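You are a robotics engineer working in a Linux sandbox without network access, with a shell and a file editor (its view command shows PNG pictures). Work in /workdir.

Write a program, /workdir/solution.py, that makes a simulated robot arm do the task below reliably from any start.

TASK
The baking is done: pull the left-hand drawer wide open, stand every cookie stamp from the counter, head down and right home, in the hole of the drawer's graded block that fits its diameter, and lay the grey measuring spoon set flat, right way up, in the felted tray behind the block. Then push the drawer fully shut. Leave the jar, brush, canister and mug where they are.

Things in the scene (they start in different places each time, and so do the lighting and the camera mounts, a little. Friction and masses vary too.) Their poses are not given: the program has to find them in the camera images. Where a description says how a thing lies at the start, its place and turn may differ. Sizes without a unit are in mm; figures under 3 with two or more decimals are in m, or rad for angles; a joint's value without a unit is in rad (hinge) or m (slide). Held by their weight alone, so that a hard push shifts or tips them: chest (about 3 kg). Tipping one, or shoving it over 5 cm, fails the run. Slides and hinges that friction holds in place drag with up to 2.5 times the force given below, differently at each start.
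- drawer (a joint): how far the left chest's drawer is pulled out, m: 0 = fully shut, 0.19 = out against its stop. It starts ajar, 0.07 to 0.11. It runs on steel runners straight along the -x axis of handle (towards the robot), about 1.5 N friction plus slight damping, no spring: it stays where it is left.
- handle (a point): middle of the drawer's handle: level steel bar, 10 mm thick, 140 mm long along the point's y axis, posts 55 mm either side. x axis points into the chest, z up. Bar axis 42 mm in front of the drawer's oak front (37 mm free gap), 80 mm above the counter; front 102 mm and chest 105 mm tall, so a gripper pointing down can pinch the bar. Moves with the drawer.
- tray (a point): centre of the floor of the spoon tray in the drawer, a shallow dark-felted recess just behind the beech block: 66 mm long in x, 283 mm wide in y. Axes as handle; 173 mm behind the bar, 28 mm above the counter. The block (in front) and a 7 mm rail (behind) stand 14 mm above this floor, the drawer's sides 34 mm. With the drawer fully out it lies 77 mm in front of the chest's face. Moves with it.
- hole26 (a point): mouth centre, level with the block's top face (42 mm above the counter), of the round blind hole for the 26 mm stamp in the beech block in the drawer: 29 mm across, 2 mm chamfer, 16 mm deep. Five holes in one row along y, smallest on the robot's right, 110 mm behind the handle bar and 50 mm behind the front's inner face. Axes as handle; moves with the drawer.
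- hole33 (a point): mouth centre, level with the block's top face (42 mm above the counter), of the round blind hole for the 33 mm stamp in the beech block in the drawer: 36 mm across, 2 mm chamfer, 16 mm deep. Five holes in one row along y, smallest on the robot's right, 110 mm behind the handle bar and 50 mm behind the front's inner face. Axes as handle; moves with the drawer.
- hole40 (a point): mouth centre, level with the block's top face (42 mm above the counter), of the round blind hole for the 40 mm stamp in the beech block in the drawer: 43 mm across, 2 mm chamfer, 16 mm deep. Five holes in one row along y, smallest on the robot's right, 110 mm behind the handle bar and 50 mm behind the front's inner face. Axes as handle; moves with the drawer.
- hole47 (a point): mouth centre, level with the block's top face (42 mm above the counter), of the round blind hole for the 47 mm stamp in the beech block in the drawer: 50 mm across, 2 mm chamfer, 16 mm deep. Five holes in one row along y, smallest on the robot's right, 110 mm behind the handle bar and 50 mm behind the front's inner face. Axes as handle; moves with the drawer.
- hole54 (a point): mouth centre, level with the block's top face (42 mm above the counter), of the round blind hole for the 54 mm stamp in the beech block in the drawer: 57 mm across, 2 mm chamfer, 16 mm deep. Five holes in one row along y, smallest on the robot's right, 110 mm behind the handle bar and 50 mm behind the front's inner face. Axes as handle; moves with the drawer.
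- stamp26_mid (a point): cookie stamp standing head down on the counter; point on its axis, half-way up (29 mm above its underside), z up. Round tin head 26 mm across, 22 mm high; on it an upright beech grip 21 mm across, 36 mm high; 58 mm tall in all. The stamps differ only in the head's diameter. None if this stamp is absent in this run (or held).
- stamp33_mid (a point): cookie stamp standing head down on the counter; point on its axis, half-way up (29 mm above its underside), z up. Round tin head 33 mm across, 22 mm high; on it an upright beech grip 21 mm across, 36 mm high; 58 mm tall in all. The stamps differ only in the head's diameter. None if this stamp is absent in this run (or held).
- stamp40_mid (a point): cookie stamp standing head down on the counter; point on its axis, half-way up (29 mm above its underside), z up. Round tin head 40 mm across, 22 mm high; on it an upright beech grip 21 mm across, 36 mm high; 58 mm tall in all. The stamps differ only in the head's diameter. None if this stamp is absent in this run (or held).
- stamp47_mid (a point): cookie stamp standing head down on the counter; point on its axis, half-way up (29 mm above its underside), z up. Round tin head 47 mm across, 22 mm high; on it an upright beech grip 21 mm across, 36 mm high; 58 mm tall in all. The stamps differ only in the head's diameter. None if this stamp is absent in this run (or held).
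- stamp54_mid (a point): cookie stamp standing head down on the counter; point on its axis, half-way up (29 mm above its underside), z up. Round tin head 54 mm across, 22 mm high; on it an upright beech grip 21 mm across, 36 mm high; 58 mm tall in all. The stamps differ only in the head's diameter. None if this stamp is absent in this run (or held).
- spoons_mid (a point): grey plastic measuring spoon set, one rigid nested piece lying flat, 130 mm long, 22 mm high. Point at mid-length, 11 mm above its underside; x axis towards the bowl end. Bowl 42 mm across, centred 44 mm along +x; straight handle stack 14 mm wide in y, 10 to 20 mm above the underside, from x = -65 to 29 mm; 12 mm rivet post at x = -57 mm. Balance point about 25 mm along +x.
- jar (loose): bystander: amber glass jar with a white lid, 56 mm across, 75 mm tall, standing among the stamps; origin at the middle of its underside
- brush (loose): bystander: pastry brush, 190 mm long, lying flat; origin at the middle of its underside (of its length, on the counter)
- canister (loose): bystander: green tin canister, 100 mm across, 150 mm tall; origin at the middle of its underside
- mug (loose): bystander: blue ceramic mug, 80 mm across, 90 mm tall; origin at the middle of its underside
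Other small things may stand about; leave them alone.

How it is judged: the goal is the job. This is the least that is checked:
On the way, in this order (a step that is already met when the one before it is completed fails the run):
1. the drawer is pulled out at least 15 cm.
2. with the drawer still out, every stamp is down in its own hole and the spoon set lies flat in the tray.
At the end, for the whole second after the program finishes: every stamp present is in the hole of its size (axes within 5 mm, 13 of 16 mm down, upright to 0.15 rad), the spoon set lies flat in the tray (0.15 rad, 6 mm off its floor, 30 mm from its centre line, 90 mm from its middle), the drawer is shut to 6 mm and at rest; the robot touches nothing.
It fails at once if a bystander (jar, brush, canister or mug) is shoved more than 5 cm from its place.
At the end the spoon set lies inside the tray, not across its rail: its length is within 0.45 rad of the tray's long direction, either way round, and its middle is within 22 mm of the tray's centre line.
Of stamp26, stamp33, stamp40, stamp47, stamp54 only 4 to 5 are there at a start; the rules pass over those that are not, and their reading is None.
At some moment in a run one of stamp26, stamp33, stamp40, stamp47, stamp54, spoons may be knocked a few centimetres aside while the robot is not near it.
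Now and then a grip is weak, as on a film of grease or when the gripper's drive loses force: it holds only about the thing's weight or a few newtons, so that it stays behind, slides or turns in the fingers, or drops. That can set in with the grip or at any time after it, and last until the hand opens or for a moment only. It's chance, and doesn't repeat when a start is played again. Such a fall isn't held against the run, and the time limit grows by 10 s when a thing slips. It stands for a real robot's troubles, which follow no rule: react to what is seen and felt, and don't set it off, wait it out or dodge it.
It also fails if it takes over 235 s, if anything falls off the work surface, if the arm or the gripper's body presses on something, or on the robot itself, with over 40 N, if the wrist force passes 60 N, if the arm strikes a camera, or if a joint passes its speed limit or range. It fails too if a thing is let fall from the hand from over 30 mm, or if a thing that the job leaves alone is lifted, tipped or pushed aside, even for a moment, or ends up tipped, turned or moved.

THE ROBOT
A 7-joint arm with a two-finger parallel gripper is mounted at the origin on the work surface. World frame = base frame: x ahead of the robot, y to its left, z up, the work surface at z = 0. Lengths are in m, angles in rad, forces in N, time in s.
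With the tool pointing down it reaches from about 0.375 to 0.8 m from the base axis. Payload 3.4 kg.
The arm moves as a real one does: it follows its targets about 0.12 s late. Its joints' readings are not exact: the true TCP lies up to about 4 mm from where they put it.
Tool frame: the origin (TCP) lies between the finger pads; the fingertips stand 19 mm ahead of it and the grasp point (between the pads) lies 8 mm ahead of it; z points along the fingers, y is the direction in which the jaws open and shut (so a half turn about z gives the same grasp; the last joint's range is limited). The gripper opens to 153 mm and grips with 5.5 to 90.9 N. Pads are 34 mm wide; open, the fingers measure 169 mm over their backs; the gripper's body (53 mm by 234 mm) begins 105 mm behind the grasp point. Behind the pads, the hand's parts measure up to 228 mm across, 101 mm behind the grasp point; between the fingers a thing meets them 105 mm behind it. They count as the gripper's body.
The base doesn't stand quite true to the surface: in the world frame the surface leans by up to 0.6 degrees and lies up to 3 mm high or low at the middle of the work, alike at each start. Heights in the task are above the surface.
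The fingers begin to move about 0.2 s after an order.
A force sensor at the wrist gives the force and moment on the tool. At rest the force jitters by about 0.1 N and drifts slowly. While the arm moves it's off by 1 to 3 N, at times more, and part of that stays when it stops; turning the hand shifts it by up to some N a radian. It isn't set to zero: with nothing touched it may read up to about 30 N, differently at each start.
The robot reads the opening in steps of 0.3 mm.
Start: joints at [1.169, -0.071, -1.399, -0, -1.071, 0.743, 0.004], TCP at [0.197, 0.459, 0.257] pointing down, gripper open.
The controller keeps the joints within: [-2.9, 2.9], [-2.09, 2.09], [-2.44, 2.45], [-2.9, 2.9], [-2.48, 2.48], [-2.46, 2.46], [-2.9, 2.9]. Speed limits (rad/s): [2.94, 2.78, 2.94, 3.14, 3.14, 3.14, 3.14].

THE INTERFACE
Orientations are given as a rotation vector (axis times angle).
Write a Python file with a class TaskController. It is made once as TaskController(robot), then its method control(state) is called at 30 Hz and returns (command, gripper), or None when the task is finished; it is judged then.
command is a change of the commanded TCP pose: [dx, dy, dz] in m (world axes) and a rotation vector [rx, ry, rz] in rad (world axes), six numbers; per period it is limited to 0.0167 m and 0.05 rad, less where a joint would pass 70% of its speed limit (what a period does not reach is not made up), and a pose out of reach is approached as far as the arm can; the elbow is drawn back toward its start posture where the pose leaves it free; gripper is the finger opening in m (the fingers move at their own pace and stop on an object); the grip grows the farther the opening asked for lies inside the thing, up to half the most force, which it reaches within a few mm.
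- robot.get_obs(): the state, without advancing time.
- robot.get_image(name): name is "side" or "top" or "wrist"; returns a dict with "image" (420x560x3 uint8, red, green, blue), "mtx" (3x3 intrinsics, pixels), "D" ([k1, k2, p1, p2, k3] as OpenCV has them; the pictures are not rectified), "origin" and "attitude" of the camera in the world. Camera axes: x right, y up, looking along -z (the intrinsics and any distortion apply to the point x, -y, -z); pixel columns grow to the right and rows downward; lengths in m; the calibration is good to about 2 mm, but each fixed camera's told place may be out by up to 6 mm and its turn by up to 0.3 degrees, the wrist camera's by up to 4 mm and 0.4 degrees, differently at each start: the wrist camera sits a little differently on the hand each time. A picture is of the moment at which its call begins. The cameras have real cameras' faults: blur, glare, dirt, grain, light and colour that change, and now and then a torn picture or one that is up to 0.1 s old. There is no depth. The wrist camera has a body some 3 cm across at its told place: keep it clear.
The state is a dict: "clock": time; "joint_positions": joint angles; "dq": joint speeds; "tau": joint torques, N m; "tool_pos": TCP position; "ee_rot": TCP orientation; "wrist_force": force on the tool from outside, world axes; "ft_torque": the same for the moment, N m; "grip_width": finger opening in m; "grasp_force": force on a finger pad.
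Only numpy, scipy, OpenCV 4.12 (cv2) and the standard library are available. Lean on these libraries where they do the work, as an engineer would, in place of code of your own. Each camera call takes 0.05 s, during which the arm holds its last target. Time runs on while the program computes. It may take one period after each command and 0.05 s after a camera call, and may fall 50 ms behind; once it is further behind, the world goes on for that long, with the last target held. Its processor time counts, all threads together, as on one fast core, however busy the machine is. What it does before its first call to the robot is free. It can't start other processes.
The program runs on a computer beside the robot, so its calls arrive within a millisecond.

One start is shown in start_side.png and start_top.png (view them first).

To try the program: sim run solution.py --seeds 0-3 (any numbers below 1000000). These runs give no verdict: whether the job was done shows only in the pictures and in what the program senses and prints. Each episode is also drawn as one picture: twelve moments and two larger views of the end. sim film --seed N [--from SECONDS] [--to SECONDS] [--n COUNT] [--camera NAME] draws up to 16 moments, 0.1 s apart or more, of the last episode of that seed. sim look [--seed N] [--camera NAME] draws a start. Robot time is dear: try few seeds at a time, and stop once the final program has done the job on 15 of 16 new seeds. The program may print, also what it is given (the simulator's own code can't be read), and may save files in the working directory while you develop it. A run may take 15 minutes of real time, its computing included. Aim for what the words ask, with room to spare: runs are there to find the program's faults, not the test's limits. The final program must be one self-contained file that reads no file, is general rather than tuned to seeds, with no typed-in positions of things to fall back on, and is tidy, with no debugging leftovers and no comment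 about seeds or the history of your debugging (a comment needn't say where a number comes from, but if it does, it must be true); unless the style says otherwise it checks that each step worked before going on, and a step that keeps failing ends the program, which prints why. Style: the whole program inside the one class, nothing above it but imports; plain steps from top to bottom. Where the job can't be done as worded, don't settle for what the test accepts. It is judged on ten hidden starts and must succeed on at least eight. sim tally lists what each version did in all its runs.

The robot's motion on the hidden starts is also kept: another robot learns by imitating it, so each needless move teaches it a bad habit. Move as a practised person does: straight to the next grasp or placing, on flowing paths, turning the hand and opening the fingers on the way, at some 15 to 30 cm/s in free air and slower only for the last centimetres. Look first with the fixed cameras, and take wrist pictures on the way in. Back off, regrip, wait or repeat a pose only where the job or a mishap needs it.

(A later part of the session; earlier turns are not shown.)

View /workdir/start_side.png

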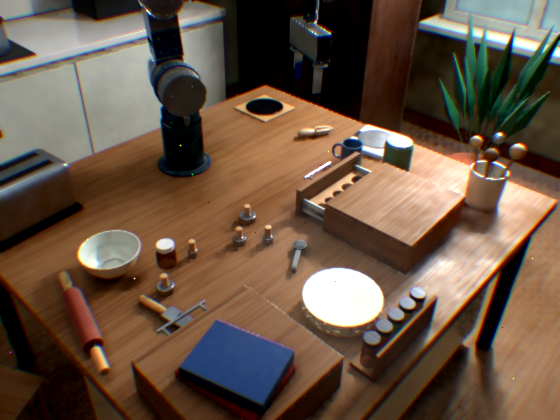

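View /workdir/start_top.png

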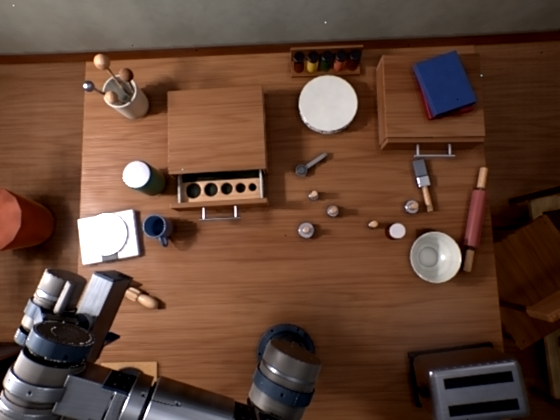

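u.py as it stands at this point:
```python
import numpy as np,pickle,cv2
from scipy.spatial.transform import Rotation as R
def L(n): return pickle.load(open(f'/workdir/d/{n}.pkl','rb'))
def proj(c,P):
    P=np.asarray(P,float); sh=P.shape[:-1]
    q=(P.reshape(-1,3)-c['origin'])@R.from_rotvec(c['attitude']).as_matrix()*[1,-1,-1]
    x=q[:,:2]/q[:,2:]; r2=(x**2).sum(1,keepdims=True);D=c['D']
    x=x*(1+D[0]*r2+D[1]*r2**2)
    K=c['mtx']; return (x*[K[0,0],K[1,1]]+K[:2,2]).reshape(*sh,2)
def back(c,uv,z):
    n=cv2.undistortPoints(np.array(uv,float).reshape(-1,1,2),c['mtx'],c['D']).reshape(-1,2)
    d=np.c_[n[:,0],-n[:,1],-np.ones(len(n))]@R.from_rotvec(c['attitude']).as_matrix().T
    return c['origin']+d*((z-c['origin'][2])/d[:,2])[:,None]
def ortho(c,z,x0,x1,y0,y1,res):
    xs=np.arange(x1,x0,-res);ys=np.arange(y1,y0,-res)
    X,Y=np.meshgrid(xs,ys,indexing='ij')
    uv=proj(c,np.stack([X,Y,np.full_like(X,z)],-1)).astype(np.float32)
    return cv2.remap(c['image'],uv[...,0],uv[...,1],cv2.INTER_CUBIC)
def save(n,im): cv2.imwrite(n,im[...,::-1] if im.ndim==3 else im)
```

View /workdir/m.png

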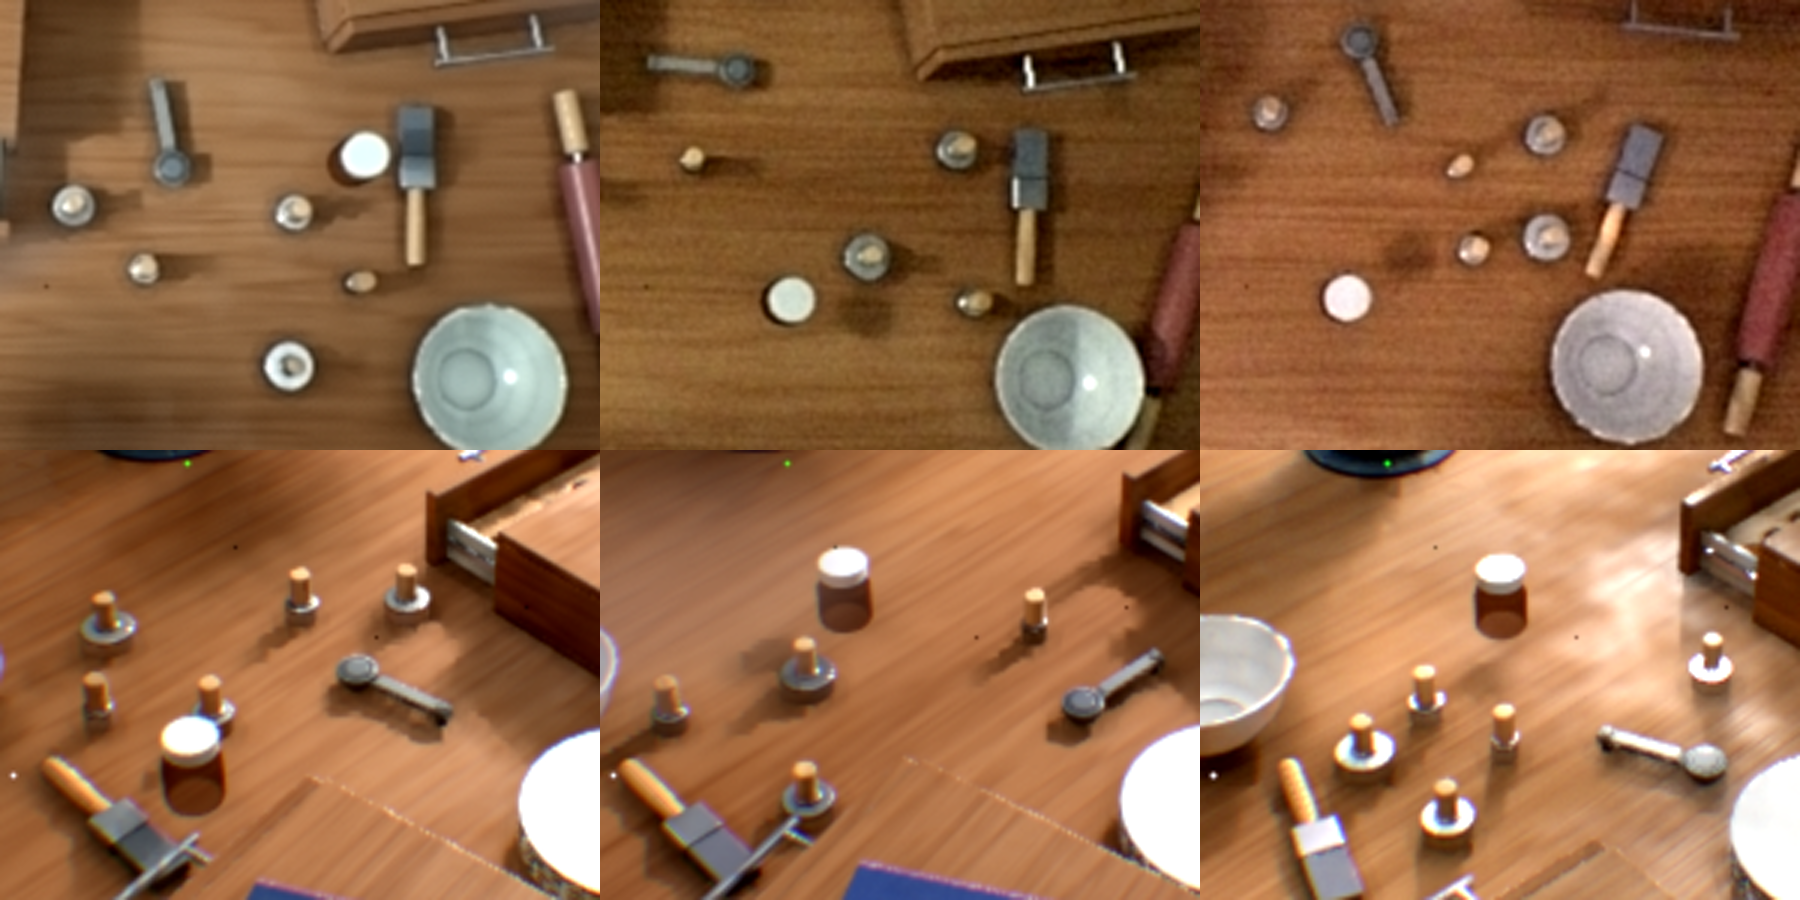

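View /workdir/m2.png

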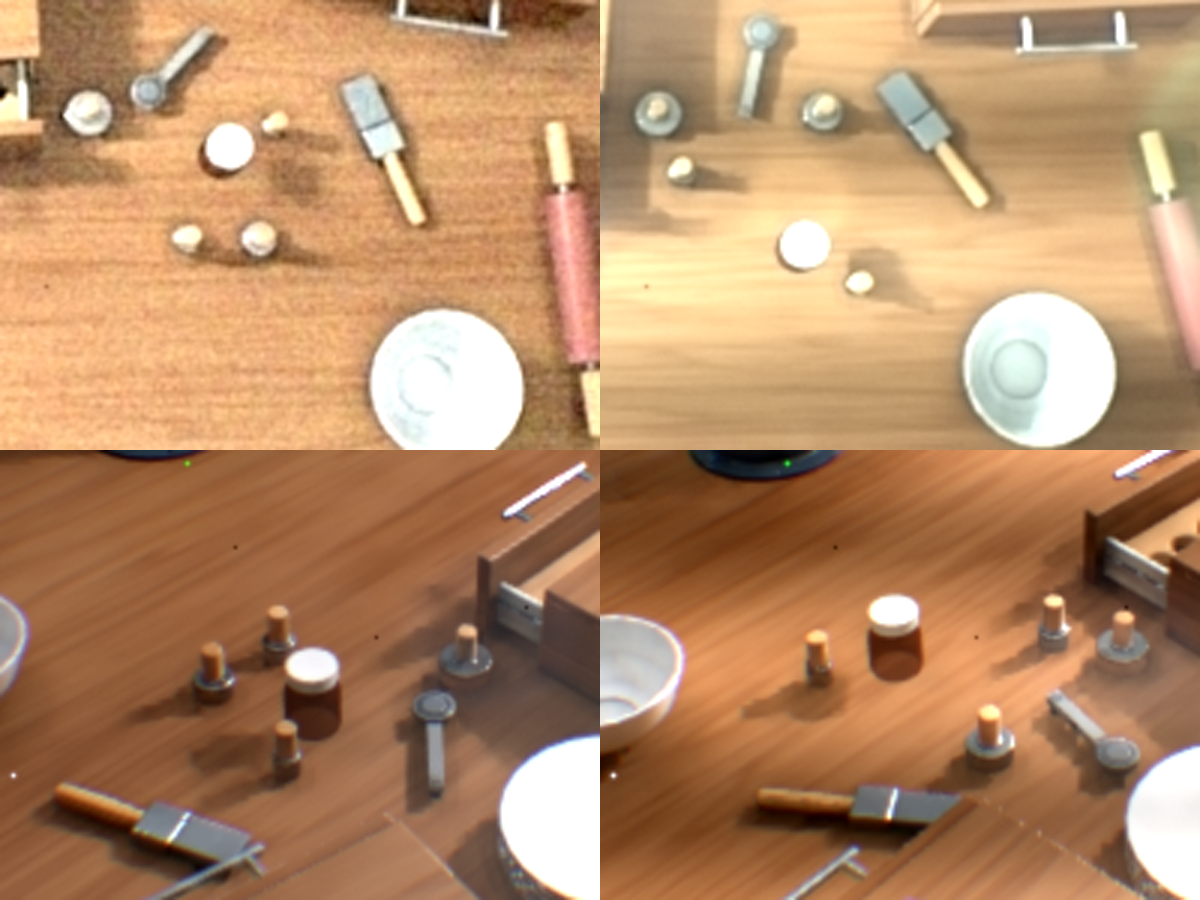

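```bash
cd /workdir; cat > t1.py <<'E'
from u import *
import time
HY=np.array([-.112,-.069,-.019,.038,.102]);HR=np.array([29,36,43,50,57])/2000
def find(c):
    res=.002;x0,x1,y0,y1=.35,.85,-.1,.55
    g=ortho(c,.042,x0,x1,y0,y1,res).astype(np.float32).sum(2)
    g=np.log(g+30)
    best=(-1,)
    a=np.arange(-80,81)*res;X,Y=np.meshgrid(-a[45:-45],-a,indexing='ij')
    for yaw in np.arange(-.24,.25,.02):
        T=np.zeros_like(X,np.float32)
        for y,r in zip(HY,HR):
            d=np.hypot(X+y*np.sin(yaw),Y-y*np.cos(yaw))-r
            T+=np.where(abs(d)<.007,np.sign(d),0)
        s=cv2.matchTemplate(g,T-T.mean(),cv2.TM_CCORR)
        _,v,_,l=cv2.minMaxLoc(s)
        if v>best[0]:best=(v,x1-(l[1]+35)*res,y1-(l[0]+80)*res,yaw)
    return best
if __name__=='__main__':
  for k in range(12):
    t=time.time();print(k,np.round(find(L(f's{k}')['top'][0]),3),time.time()-t)
E
python3 t1.py
cat > probe1.py <<'E'
import numpy as np, pickle, os, sys
sys.path.insert(0,'/workdir')
from t1 import find
from scipy.spatial.transform import Rotation as R
class TaskController:
    def __init__(s, robot):
        s.r=robot; s.g=None; s.log=[]; s.pics=[]; s.grip=.153
    def control(s, st):
        s.st=st; s.log.append((st,getattr(s,'p',None)))
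        if s.g is None:
            s.p=st['tool_pos'].copy(); s.R=R.from_rotvec(st['ee_rot']); s.g=s.run()
        return next(s.g,None)
    def go(s,p,yaw,v=.25):
        p=np.array(p);R1=R.from_euler('z',yaw)*R.from_euler('x',np.pi)
        p0=s.p.copy();w=(R1*s.R.inv()).as_rotvec()
        n=int(max(np.linalg.norm(p-p0)/v,np.linalg.norm(w)/1.2,.3)*45);f0=0
        for i in range(1,n+1):
            t=i/n;f=t*t*(3-2*t);d=(p-p0)*(f-f0);s.p=s.p+d
            yield np.r_[d,w*(f-f0)],s.grip
            f0=f
        s.R=R1
    def wait(s,n):
        for i in range(n): yield np.zeros(6),s.grip
    def pic(s,tag,cams=('wrist',)):
        for c in cams: s.pics.append((tag,c,s.r.get_image(c),s.st))
    def run(s):
        s.pic('start',('top','side'))
        _,x,y,a=find(s.pics[0][2]);e=np.array([np.cos(a),np.sin(a),0]);h=np.array([x,y,0])-.11*e;Z=np.array([0,0,1.]);yaw=a-np.pi/2
        s.grip=.05
        yield from s.go(h+.16*Z,yaw); s.pic('mv'); yield from s.wait(8); s.pic('handle')
        yield from s.go(h+.088*Z,yaw,.1);yield from s.wait(8); s.pic('handle2')
        s.grip=0.;yield from s.wait(25); s.pic('closed')
        yield from s.wait(1);f0=s.st['wrist_force']
        for i in range(100):
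            s.p=s.p-e*.0015; yield np.r_[-e*.0015,0,0,0],s.grip
            if (s.st['wrist_force']-f0)@e>12:break
        print(i)
        yield from s.wait(8);s.grip=.045;yield from s.wait(20); s.pic('open',('wrist','top'))
        h=s.p*[1,1,0]
        yield from s.go(h+.14*Z,yaw); yield from s.wait(8);s.pic('up')
        yield from s.go(h+.11*e+.14*Z,yaw); yield from s.wait(8);s.pic('holes')
        yield from s.go(h+.11*e+.10*Z,yaw); yield from s.wait(8);s.pic('holes2')
        yield from s.go(h+.11*e+.18*Z,yaw)
        for p in ([.5,0,.18],[.5,-.15,.18],[.5,-.15,.11],[.5,-.28,.11],[.62,-.1,.13]):
            yield from s.go(p,yaw); yield from s.wait(8);s.pic('st')
        k=0
        while os.path.exists(f'/workdir/d/e{k}.pkl'): k+=1
        pickle.dump((s.pics,s.log),open(f'/workdir/d/e{k}.pkl','wb'))
E
time sim run probe1.py --seeds 0
```

```text
0 [ 6.25196e+02  5.34000e-01  1.62000e-01 -6.00000e-02] 0.13216662406921387
1 [ 1.482539e+03  6.060000e-01  1.760000e-01 -6.000000e-02] 0.12447023391723633
2 [1.499281e+03 6.200000e-01 2.080000e-01 2.000000e-02] 0.1172018051147461
3 [ 1.661021e+03  5.960000e-01  2.480000e-01 -4.000000e-02] 0.12440872192382812
4 [1.028359e+03 6.200000e-01 1.340000e-01 4.000000e-02] 0.12101173400878906
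5 [ 4.73331e+02  6.16000e-01  1.92000e-01 -4.00000e-02] 0.1238243579864502
6 [ 1.567808e+03  5.320000e-01  2.060000e-01 -0.000000e+00] 0.12006521224975586
7 [1.639105e+03 6.100000e-01 1.500000e-01 4.000000e-02] 0.12143397331237793
8 [ 1.43573e+03  5.74000e-01  2.56000e-01 -2.00000e-02] 0.1257636547088623
9 [7.02811e+02 6.44000e-01 1.34000e-01 4.00000e-02] 0.11473989486694336
10 [ 1.438589e+03  5.820000e-01  1.280000e-01 -4.000000e-02] 0.0875391960144043
11 [ 5.21507e+02  5.68000e-01  1.98000e-01 -4.00000e-02] 0.13924312591552734
seed 0: ran (18.83 s)
  peaks (forces smoothed over 0.04 s; joint_speed as a share of its limit): {'wrist_N': 9.8, 'joint_speed': 0.26}
  printed:
    73
seed 0 drawn, picture: /workdir/pics/film_13_0.png
1 run

real	0m28.255s
user	0m0.054s
sys	0m0.016s
```

```bash
cd /workdir; python3 -c "
from u import *
P,log=L('e0')
I=[p[2]['image'] for p in P if p[1]=='wrist']
print([(p[0],p[3]['tool_pos'].round(3),p[3]['grip_width']) for p in P])
I+=[I[0]*0]*(-len(I)%4)
save('m.png',np.vstack([np.hstack(I[i:i+4]) for i in range(0,len(I),4)]))
for st,p in log[60:260:3]: print(round(st['clock'],2),(st['tool_pos']*1e3).round(1),(p*1e3).round(1),st['wrist_force'].round(1),round(st['grip_width'],4),round(st['grasp_force'],1))
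print(log[-1][0]['joint_positions'])
"
```

View /workdir/m.png

View /workdir/pics/film_13_0.png

```text
[('start', array([0.197, 0.459, 0.257]), 0.152946), ('start', array([0.197, 0.459, 0.257]), 0.152946), ('mv', array([0.422, 0.169, 0.16 ]), 0.050103), ('handle', array([0.424, 0.169, 0.16 ]), 0.050103), ('handle2', array([0.424, 0.169, 0.088]), 0.050103), ('closed', array([0.424, 0.169, 0.088]), 0.009083), ('open', array([0.312, 0.175, 0.088]), 0.045122), ('open', array([0.312, 0.175, 0.088]), 0.045122), ('up', array([0.313, 0.175, 0.14 ]), 0.045122), ('holes', array([0.422, 0.168, 0.139]), 0.045122), ('holes2', array([0.423, 0.169, 0.1  ]), 0.045122), ('st', array([0.499, 0.   , 0.18 ]), 0.045122), ('st', array([ 0.5 , -0.15,  0.18]), 0.045122), ('st', array([ 0.501, -0.15 ,  0.11 ]), 0.045122), ('st', array([ 0.5 , -0.28,  0.11]), 0.045122), ('st', array([ 0.62, -0.1 ,  0.13]), 0.045122)]
2.1 [406.9 188.3 167.2] [415.5 179.7 163.7] [  5.1  10.4 -17. ] 0.0501 0.0
2.2 [413.8 178.6 163.5] [420.7 173.1 161.5] [  4.3  10.1 -17.8] 0.0501 0.0
2.3 [419.2 171.9 161.2] [423.6 169.3 160.2] [  5.3  11.2 -17.4] 0.0501 0.0
2.45 [423.6 168.1 160.1] [424.2 168.6 160. ] [  5.4  10.7 -18. ] 0.0501 0.0
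2.55 [424.1 168.2 160.3] [424.2 168.6 160. ] [  5.3  10.5 -17.8] 0.0501 0.0
2.65 [424.1 168.5 160.3] [424.2 168.6 160. ] [  5.6  10.7 -17.8] 0.0501 0.0
2.8 [424.2 168.8 160.3] [424.2 168.6 159.2] [  5.4  10.6 -18. ] 0.0501 0.0
2.9 [424.8 169.1 160.1] [424.2 168.6 155.3] [  5.6  10.4 -17.2] 0.0501 0.0
3.0 [425.5 169.3 157. ] [424.2 168.6 148.8] [  5.    9.8 -17. ] 0.0501 0.0
3.1 [425.  169.1 150.1] [424.2 168.6 140.3] [  5.9  11.6 -17. ] 0.0501 0.0
3.2 [424.2 168.9 140.8] [424.2 168.6 130.7] [  4.8  10.1 -17.7] 0.0501 0.0
3.3 [423.8 168.7 130.8] [424.2 168.6 120.6] [  5.3  10.2 -18.2] 0.0501 0.0
3.4 [423.7 168.7 120.7] [424.2 168.6 110.8] [  4.5  10.2 -17.2] 0.0501 0.0
3.5 [423.8 168.7 111. ] [424.2 168.6 101.9] [  5.7  11.2 -18.5] 0.0501 0.0
3.6 [423.7 168.7 102.1] [424.2 168.6  94.6] [  4.6  10.7 -19.1] 0.0501 0.0
3.7 [423.7 168.6  94.8] [424.2 168.6  89.8] [  5.2  10.4 -17.8] 0.0501 0.0
3.8 [423.7 168.6  89.9] [424.2 168.6  88. ] [  5.4  10.3 -17.8] 0.0501 0.0
3.9 [423.7 168.5  88. ] [424.2 168.6  88. ] [  5.2  10.3 -18.4] 0.0501 0.0
4.0 [424.1 168.6  88. ] [424.2 168.6  88. ] [  4.8  11.  -17.7] 0.0501 0.0
4.15 [424.2 168.7  88. ] [424.2 168.6  88. ] [  4.9  11.  -17.6] 0.0501 0.0
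4.25 [424.3 168.7  88. ] [424.2 168.6  88. ] [  5.2  10.9 -17.5] 0.0501 0.0
4.35 [424.3 168.7  88.1] [424.2 168.6  88. ] [  5.1  10.7 -17.8] 0.0475 0.0
4.45 [424.4 168.7  88.2] [424.2 168.6  88. ] [  5.1  10.9 -18. ] 0.0296 0.0
4.55 [424.  168.8  88.2] [424.2 168.6  88. ] [ 15.3   7.5 -28.9] 0.0094 45.8
4.65 [424.1 168.9  88.2] [424.2 168.6  88. ] [  3.4  10.4 -21.1] 0.0091 45.4
4.75 [424.1 168.8  88.2] [424.2 168.6  88. ] [  3.5  10.2 -20.1] 0.0091 45.4
4.85 [424.1 168.8  88.2] [424.2 168.6  88. ] [  3.7  10.3 -20.3] 0.0091 45.4
4.95 [424.1 168.8  88.2] [424.2 168.6  88. ] [  3.6  10.5 -19.9] 0.0091 45.4
5.1 [424.1 168.8  88.2] [421.2 168.8  88. ] [  4.5  11.7 -21.9] 0.0091 45.4
5.2 [423.6 168.9  88.2] [416.7 169.   88. ] [  9.1  11.1 -25. ] 0.0091 45.4
5.3 [418.6 169.   88.2] [412.2 169.3  88. ] [  8.6  13.  -24. ] 0.0091 45.4
5.4 [413.  169.2  88.3] [407.7 169.6  88. ] [  7.2  13.2 -24.6] 0.0091 45.4
5.5 [408.2 169.5  88.3] [403.2 169.9  88. ] [  7.2  11.5 -23.6] 0.0091 45.4
5.6 [403.7 169.8  88.3] [398.7 170.1  88. ] [  7.5  11.7 -22.4] 0.0091 45.4
5.7 [399.3 170.   88.4] [394.3 170.4  88. ] [  7.8  10.9 -21.7] 0.0091 45.4
5.8 [394.8 170.3  88.4] [389.8 170.7  88. ] [  8.   11.  -20.9] 0.0091 45.4
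5.9 [390.3 170.6  88.4] [385.3 170.9  88. ] [  7.7   9.7 -19.3] 0.0091 45.4
6.0 [385.8 170.8  88.4] [380.8 171.2  88. ] [  8.5  11.1 -18.4] 0.0091 45.4
6.1 [381.3 171.1  88.4] [376.3 171.5  88. ] [  7.9  10.7 -17.6] 0.0091 45.4
6.2 [376.8 171.4  88.5] [371.8 171.7  88. ] [  7.8   9.4 -16.1] 0.0091 45.4
6.3 [372.3 171.6  88.5] [367.3 172.   88. ] [  7.    8.6 -15. ] 0.0091 45.4
6.4 [367.8 171.9  88.5] [362.8 172.3  88. ] [  7.5   8.6 -14. ] 0.0091 45.4
6.5 [363.3 172.2  88.5] [358.3 172.6  88. ] [  6.7   8.  -12.4] 0.0091 45.4
6.6 [358.8 172.4  88.5] [353.8 172.8  88. ] [  7.3   7.6 -11.9] 0.0091 45.4
6.7 [354.3 172.7  88.5] [349.3 173.1  88. ] [  8.7   8.1 -11.4] 0.0091 45.4
6.8 [349.8 172.9  88.5] [344.8 173.4  88. ] [  7.1   7.8 -12. ] 0.0091 45.4
6.9 [345.3 173.2  88.5] [340.3 173.6  88. ] [  7.2   8.  -10.4] 0.0091 45.4
7.0 [340.8 173.5  88.5] [335.9 173.9  88. ] [  7.5   8.2 -12. ] 0.0091 45.4
7.1 [336.3 173.7  88.5] [331.4 174.2  88. ] [  7.7   8.6 -11.8] 0.0091 45.4
7.2 [331.8 174.   88.5] [326.9 174.4  88. ] [  7.5   8.6 -12.6] 0.0091 45.4
7.3 [327.3 174.3  88.4] [322.4 174.7  88. ] [  7.6   8.  -13.2] 0.0091 45.4
7.4 [323.2 174.7  88.4] [317.9 175.   88. ] [ 12.1   7.6 -14.1] 0.0091 45.4
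7.5 [321.  176.2  88.7] [313.4 175.3  88. ] [ 15.2  10.4 -15.3] 0.0091 45.5
7.6 [316.6 176.3  88.8] [313.4 175.3  88. ] [ 12.   10.3 -15.9] 0.0091 45.5
7.7 [315.2 176.2  88.6] [313.4 175.3  88. ] [ 13.2   9.1 -15.4] 0.0091 45.4
7.8 [315.2 176.3  88.6] [313.4 175.3  88. ] [ 13.5   9.3 -15.3] 0.0091 45.4
7.9 [315.2 176.2  88.6] [313.4 175.3  88. ] [ 13.3   9.3 -15.3] 0.0091 45.4
8.0 [314.7 176.1  88.5] [313.4 175.3  88. ] [  5.5  11.3 -18. ] 0.0117 0.0
8.1 [312.6 175.6  88.2] [313.4 175.3  88. ] [  5.5  11.1 -17.6] 0.0296 0.0
8.2 [312.5 175.6  87.9] [313.4 175.3  88. ] [  5.4  10.8 -17.7] 0.0431 0.0
8.3 [312.3 175.5  87.8] [313.4 175.3  88. ] [  5.4  10.7 -17.6] 0.0448 0.0
8.4 [312.3 175.5  87.8] [313.4 175.3  88. ] [  5.2  10.5 -17.4] 0.0448 0.0
8.6 [312.4 175.5  87.9] [313.4 175.3  91.3] [  5.5  10.6 -17.7] 0.0451 0.0
8.7 [311.7 175.   90.3] [313.4 175.3 105.2] [  5.3  10.1 -18.8] 0.0451 0.0
8.8 [310.8 174.2 102.1] [313.4 175.3 122.8] [  5.6  10.8 -19.7] 0.0451 0.0
8.9 [313.5 175.5 121.8] [313.4 175.3 136.7] [  5.4   9.4 -17.9] 0.0451 0.0
9.0 [316.6 177.1 139. ] [313.4 175.3 140. ] [  5.1   9.7 -14.8] 0.0451 0.0
[-1.57613534e-01  3.27083041e-01 -1.25174254e+00  4.16781298e-04
 -8.50746222e-01  7.12727163e-01 -1.66796445e+00]
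```

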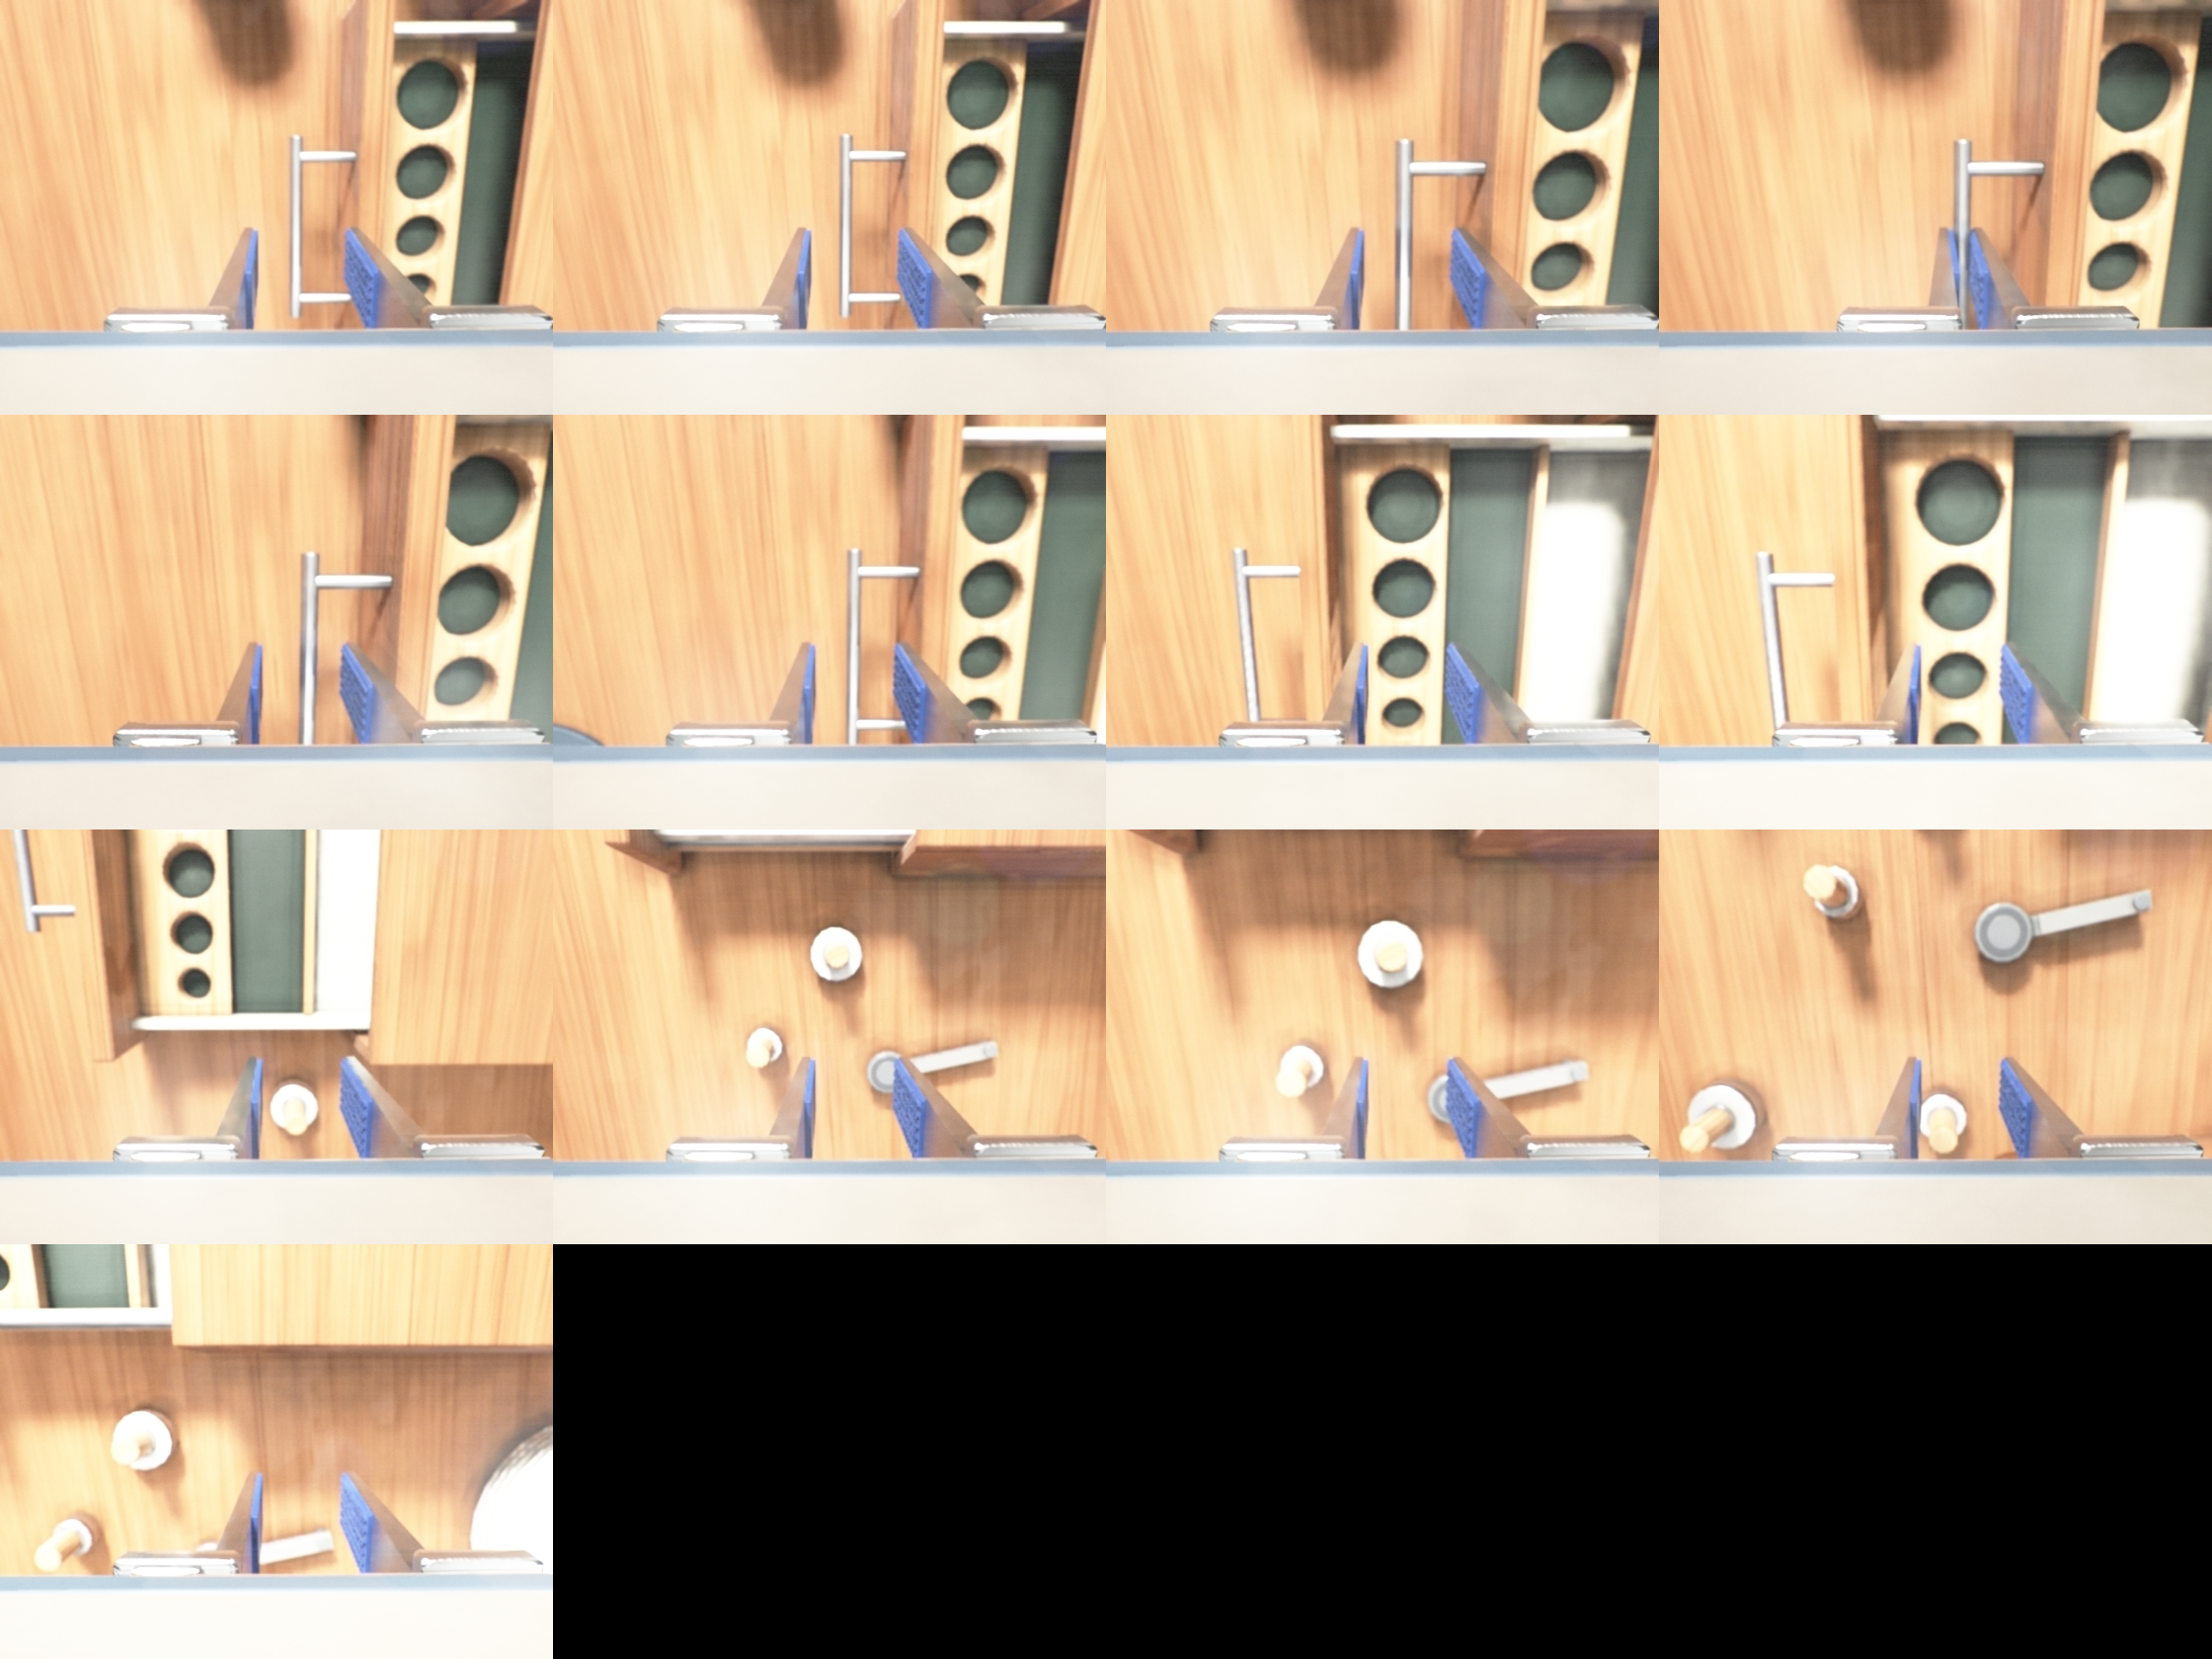

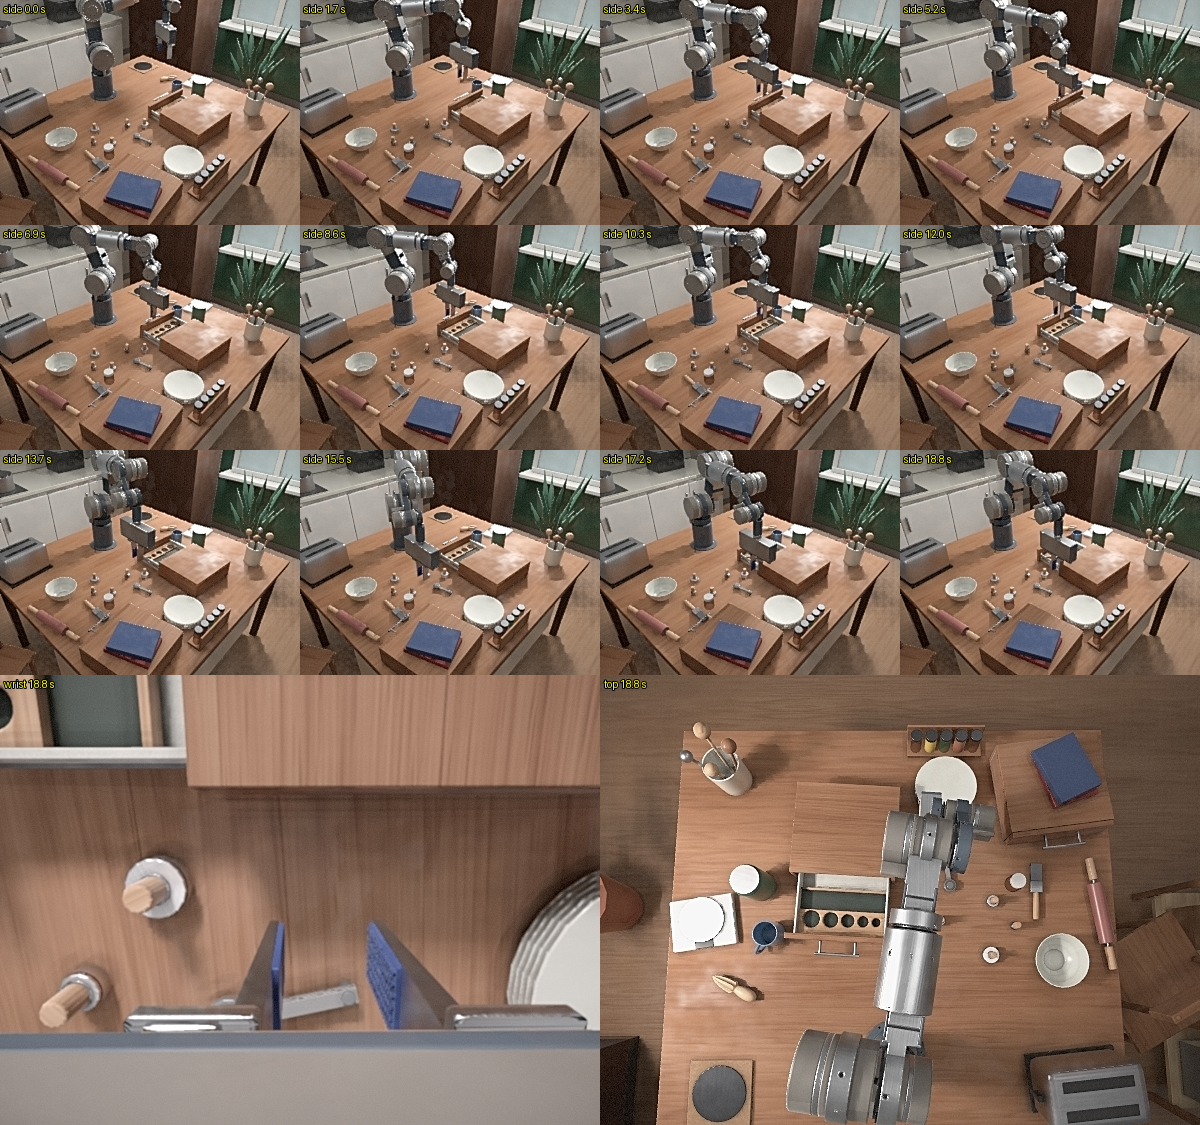

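```bash
cd /workdir; cat > t2.py <<'E'
from u import *
rows=[]
for k in (0,3,5,6,7,9,11):
    c=L(f's{k}')['top'][0]
    im=ortho(c,.04,.28,.78,-.5,.08,.002)
    f=np.log(cv2.GaussianBlur(im,(0,0),1.2)+15.)
    bg=np.log(cv2.medianBlur(im,51)+15.)
    d=f-bg
    lum=d.mean(2);ch=d[...,2]-d[...,0]
    g=lambda a,s:cv2.cvtColor(np.clip(128+a*s,0,255).astype(np.uint8),cv2.COLOR_GRAY2RGB)
    rows.append(np.vstack([im,g(lum,200),g(ch,200),g(d[...,2],150)]))
save('m.png',np.hstack(rows))
E
python3 t2.py
```

View /workdir/m.png

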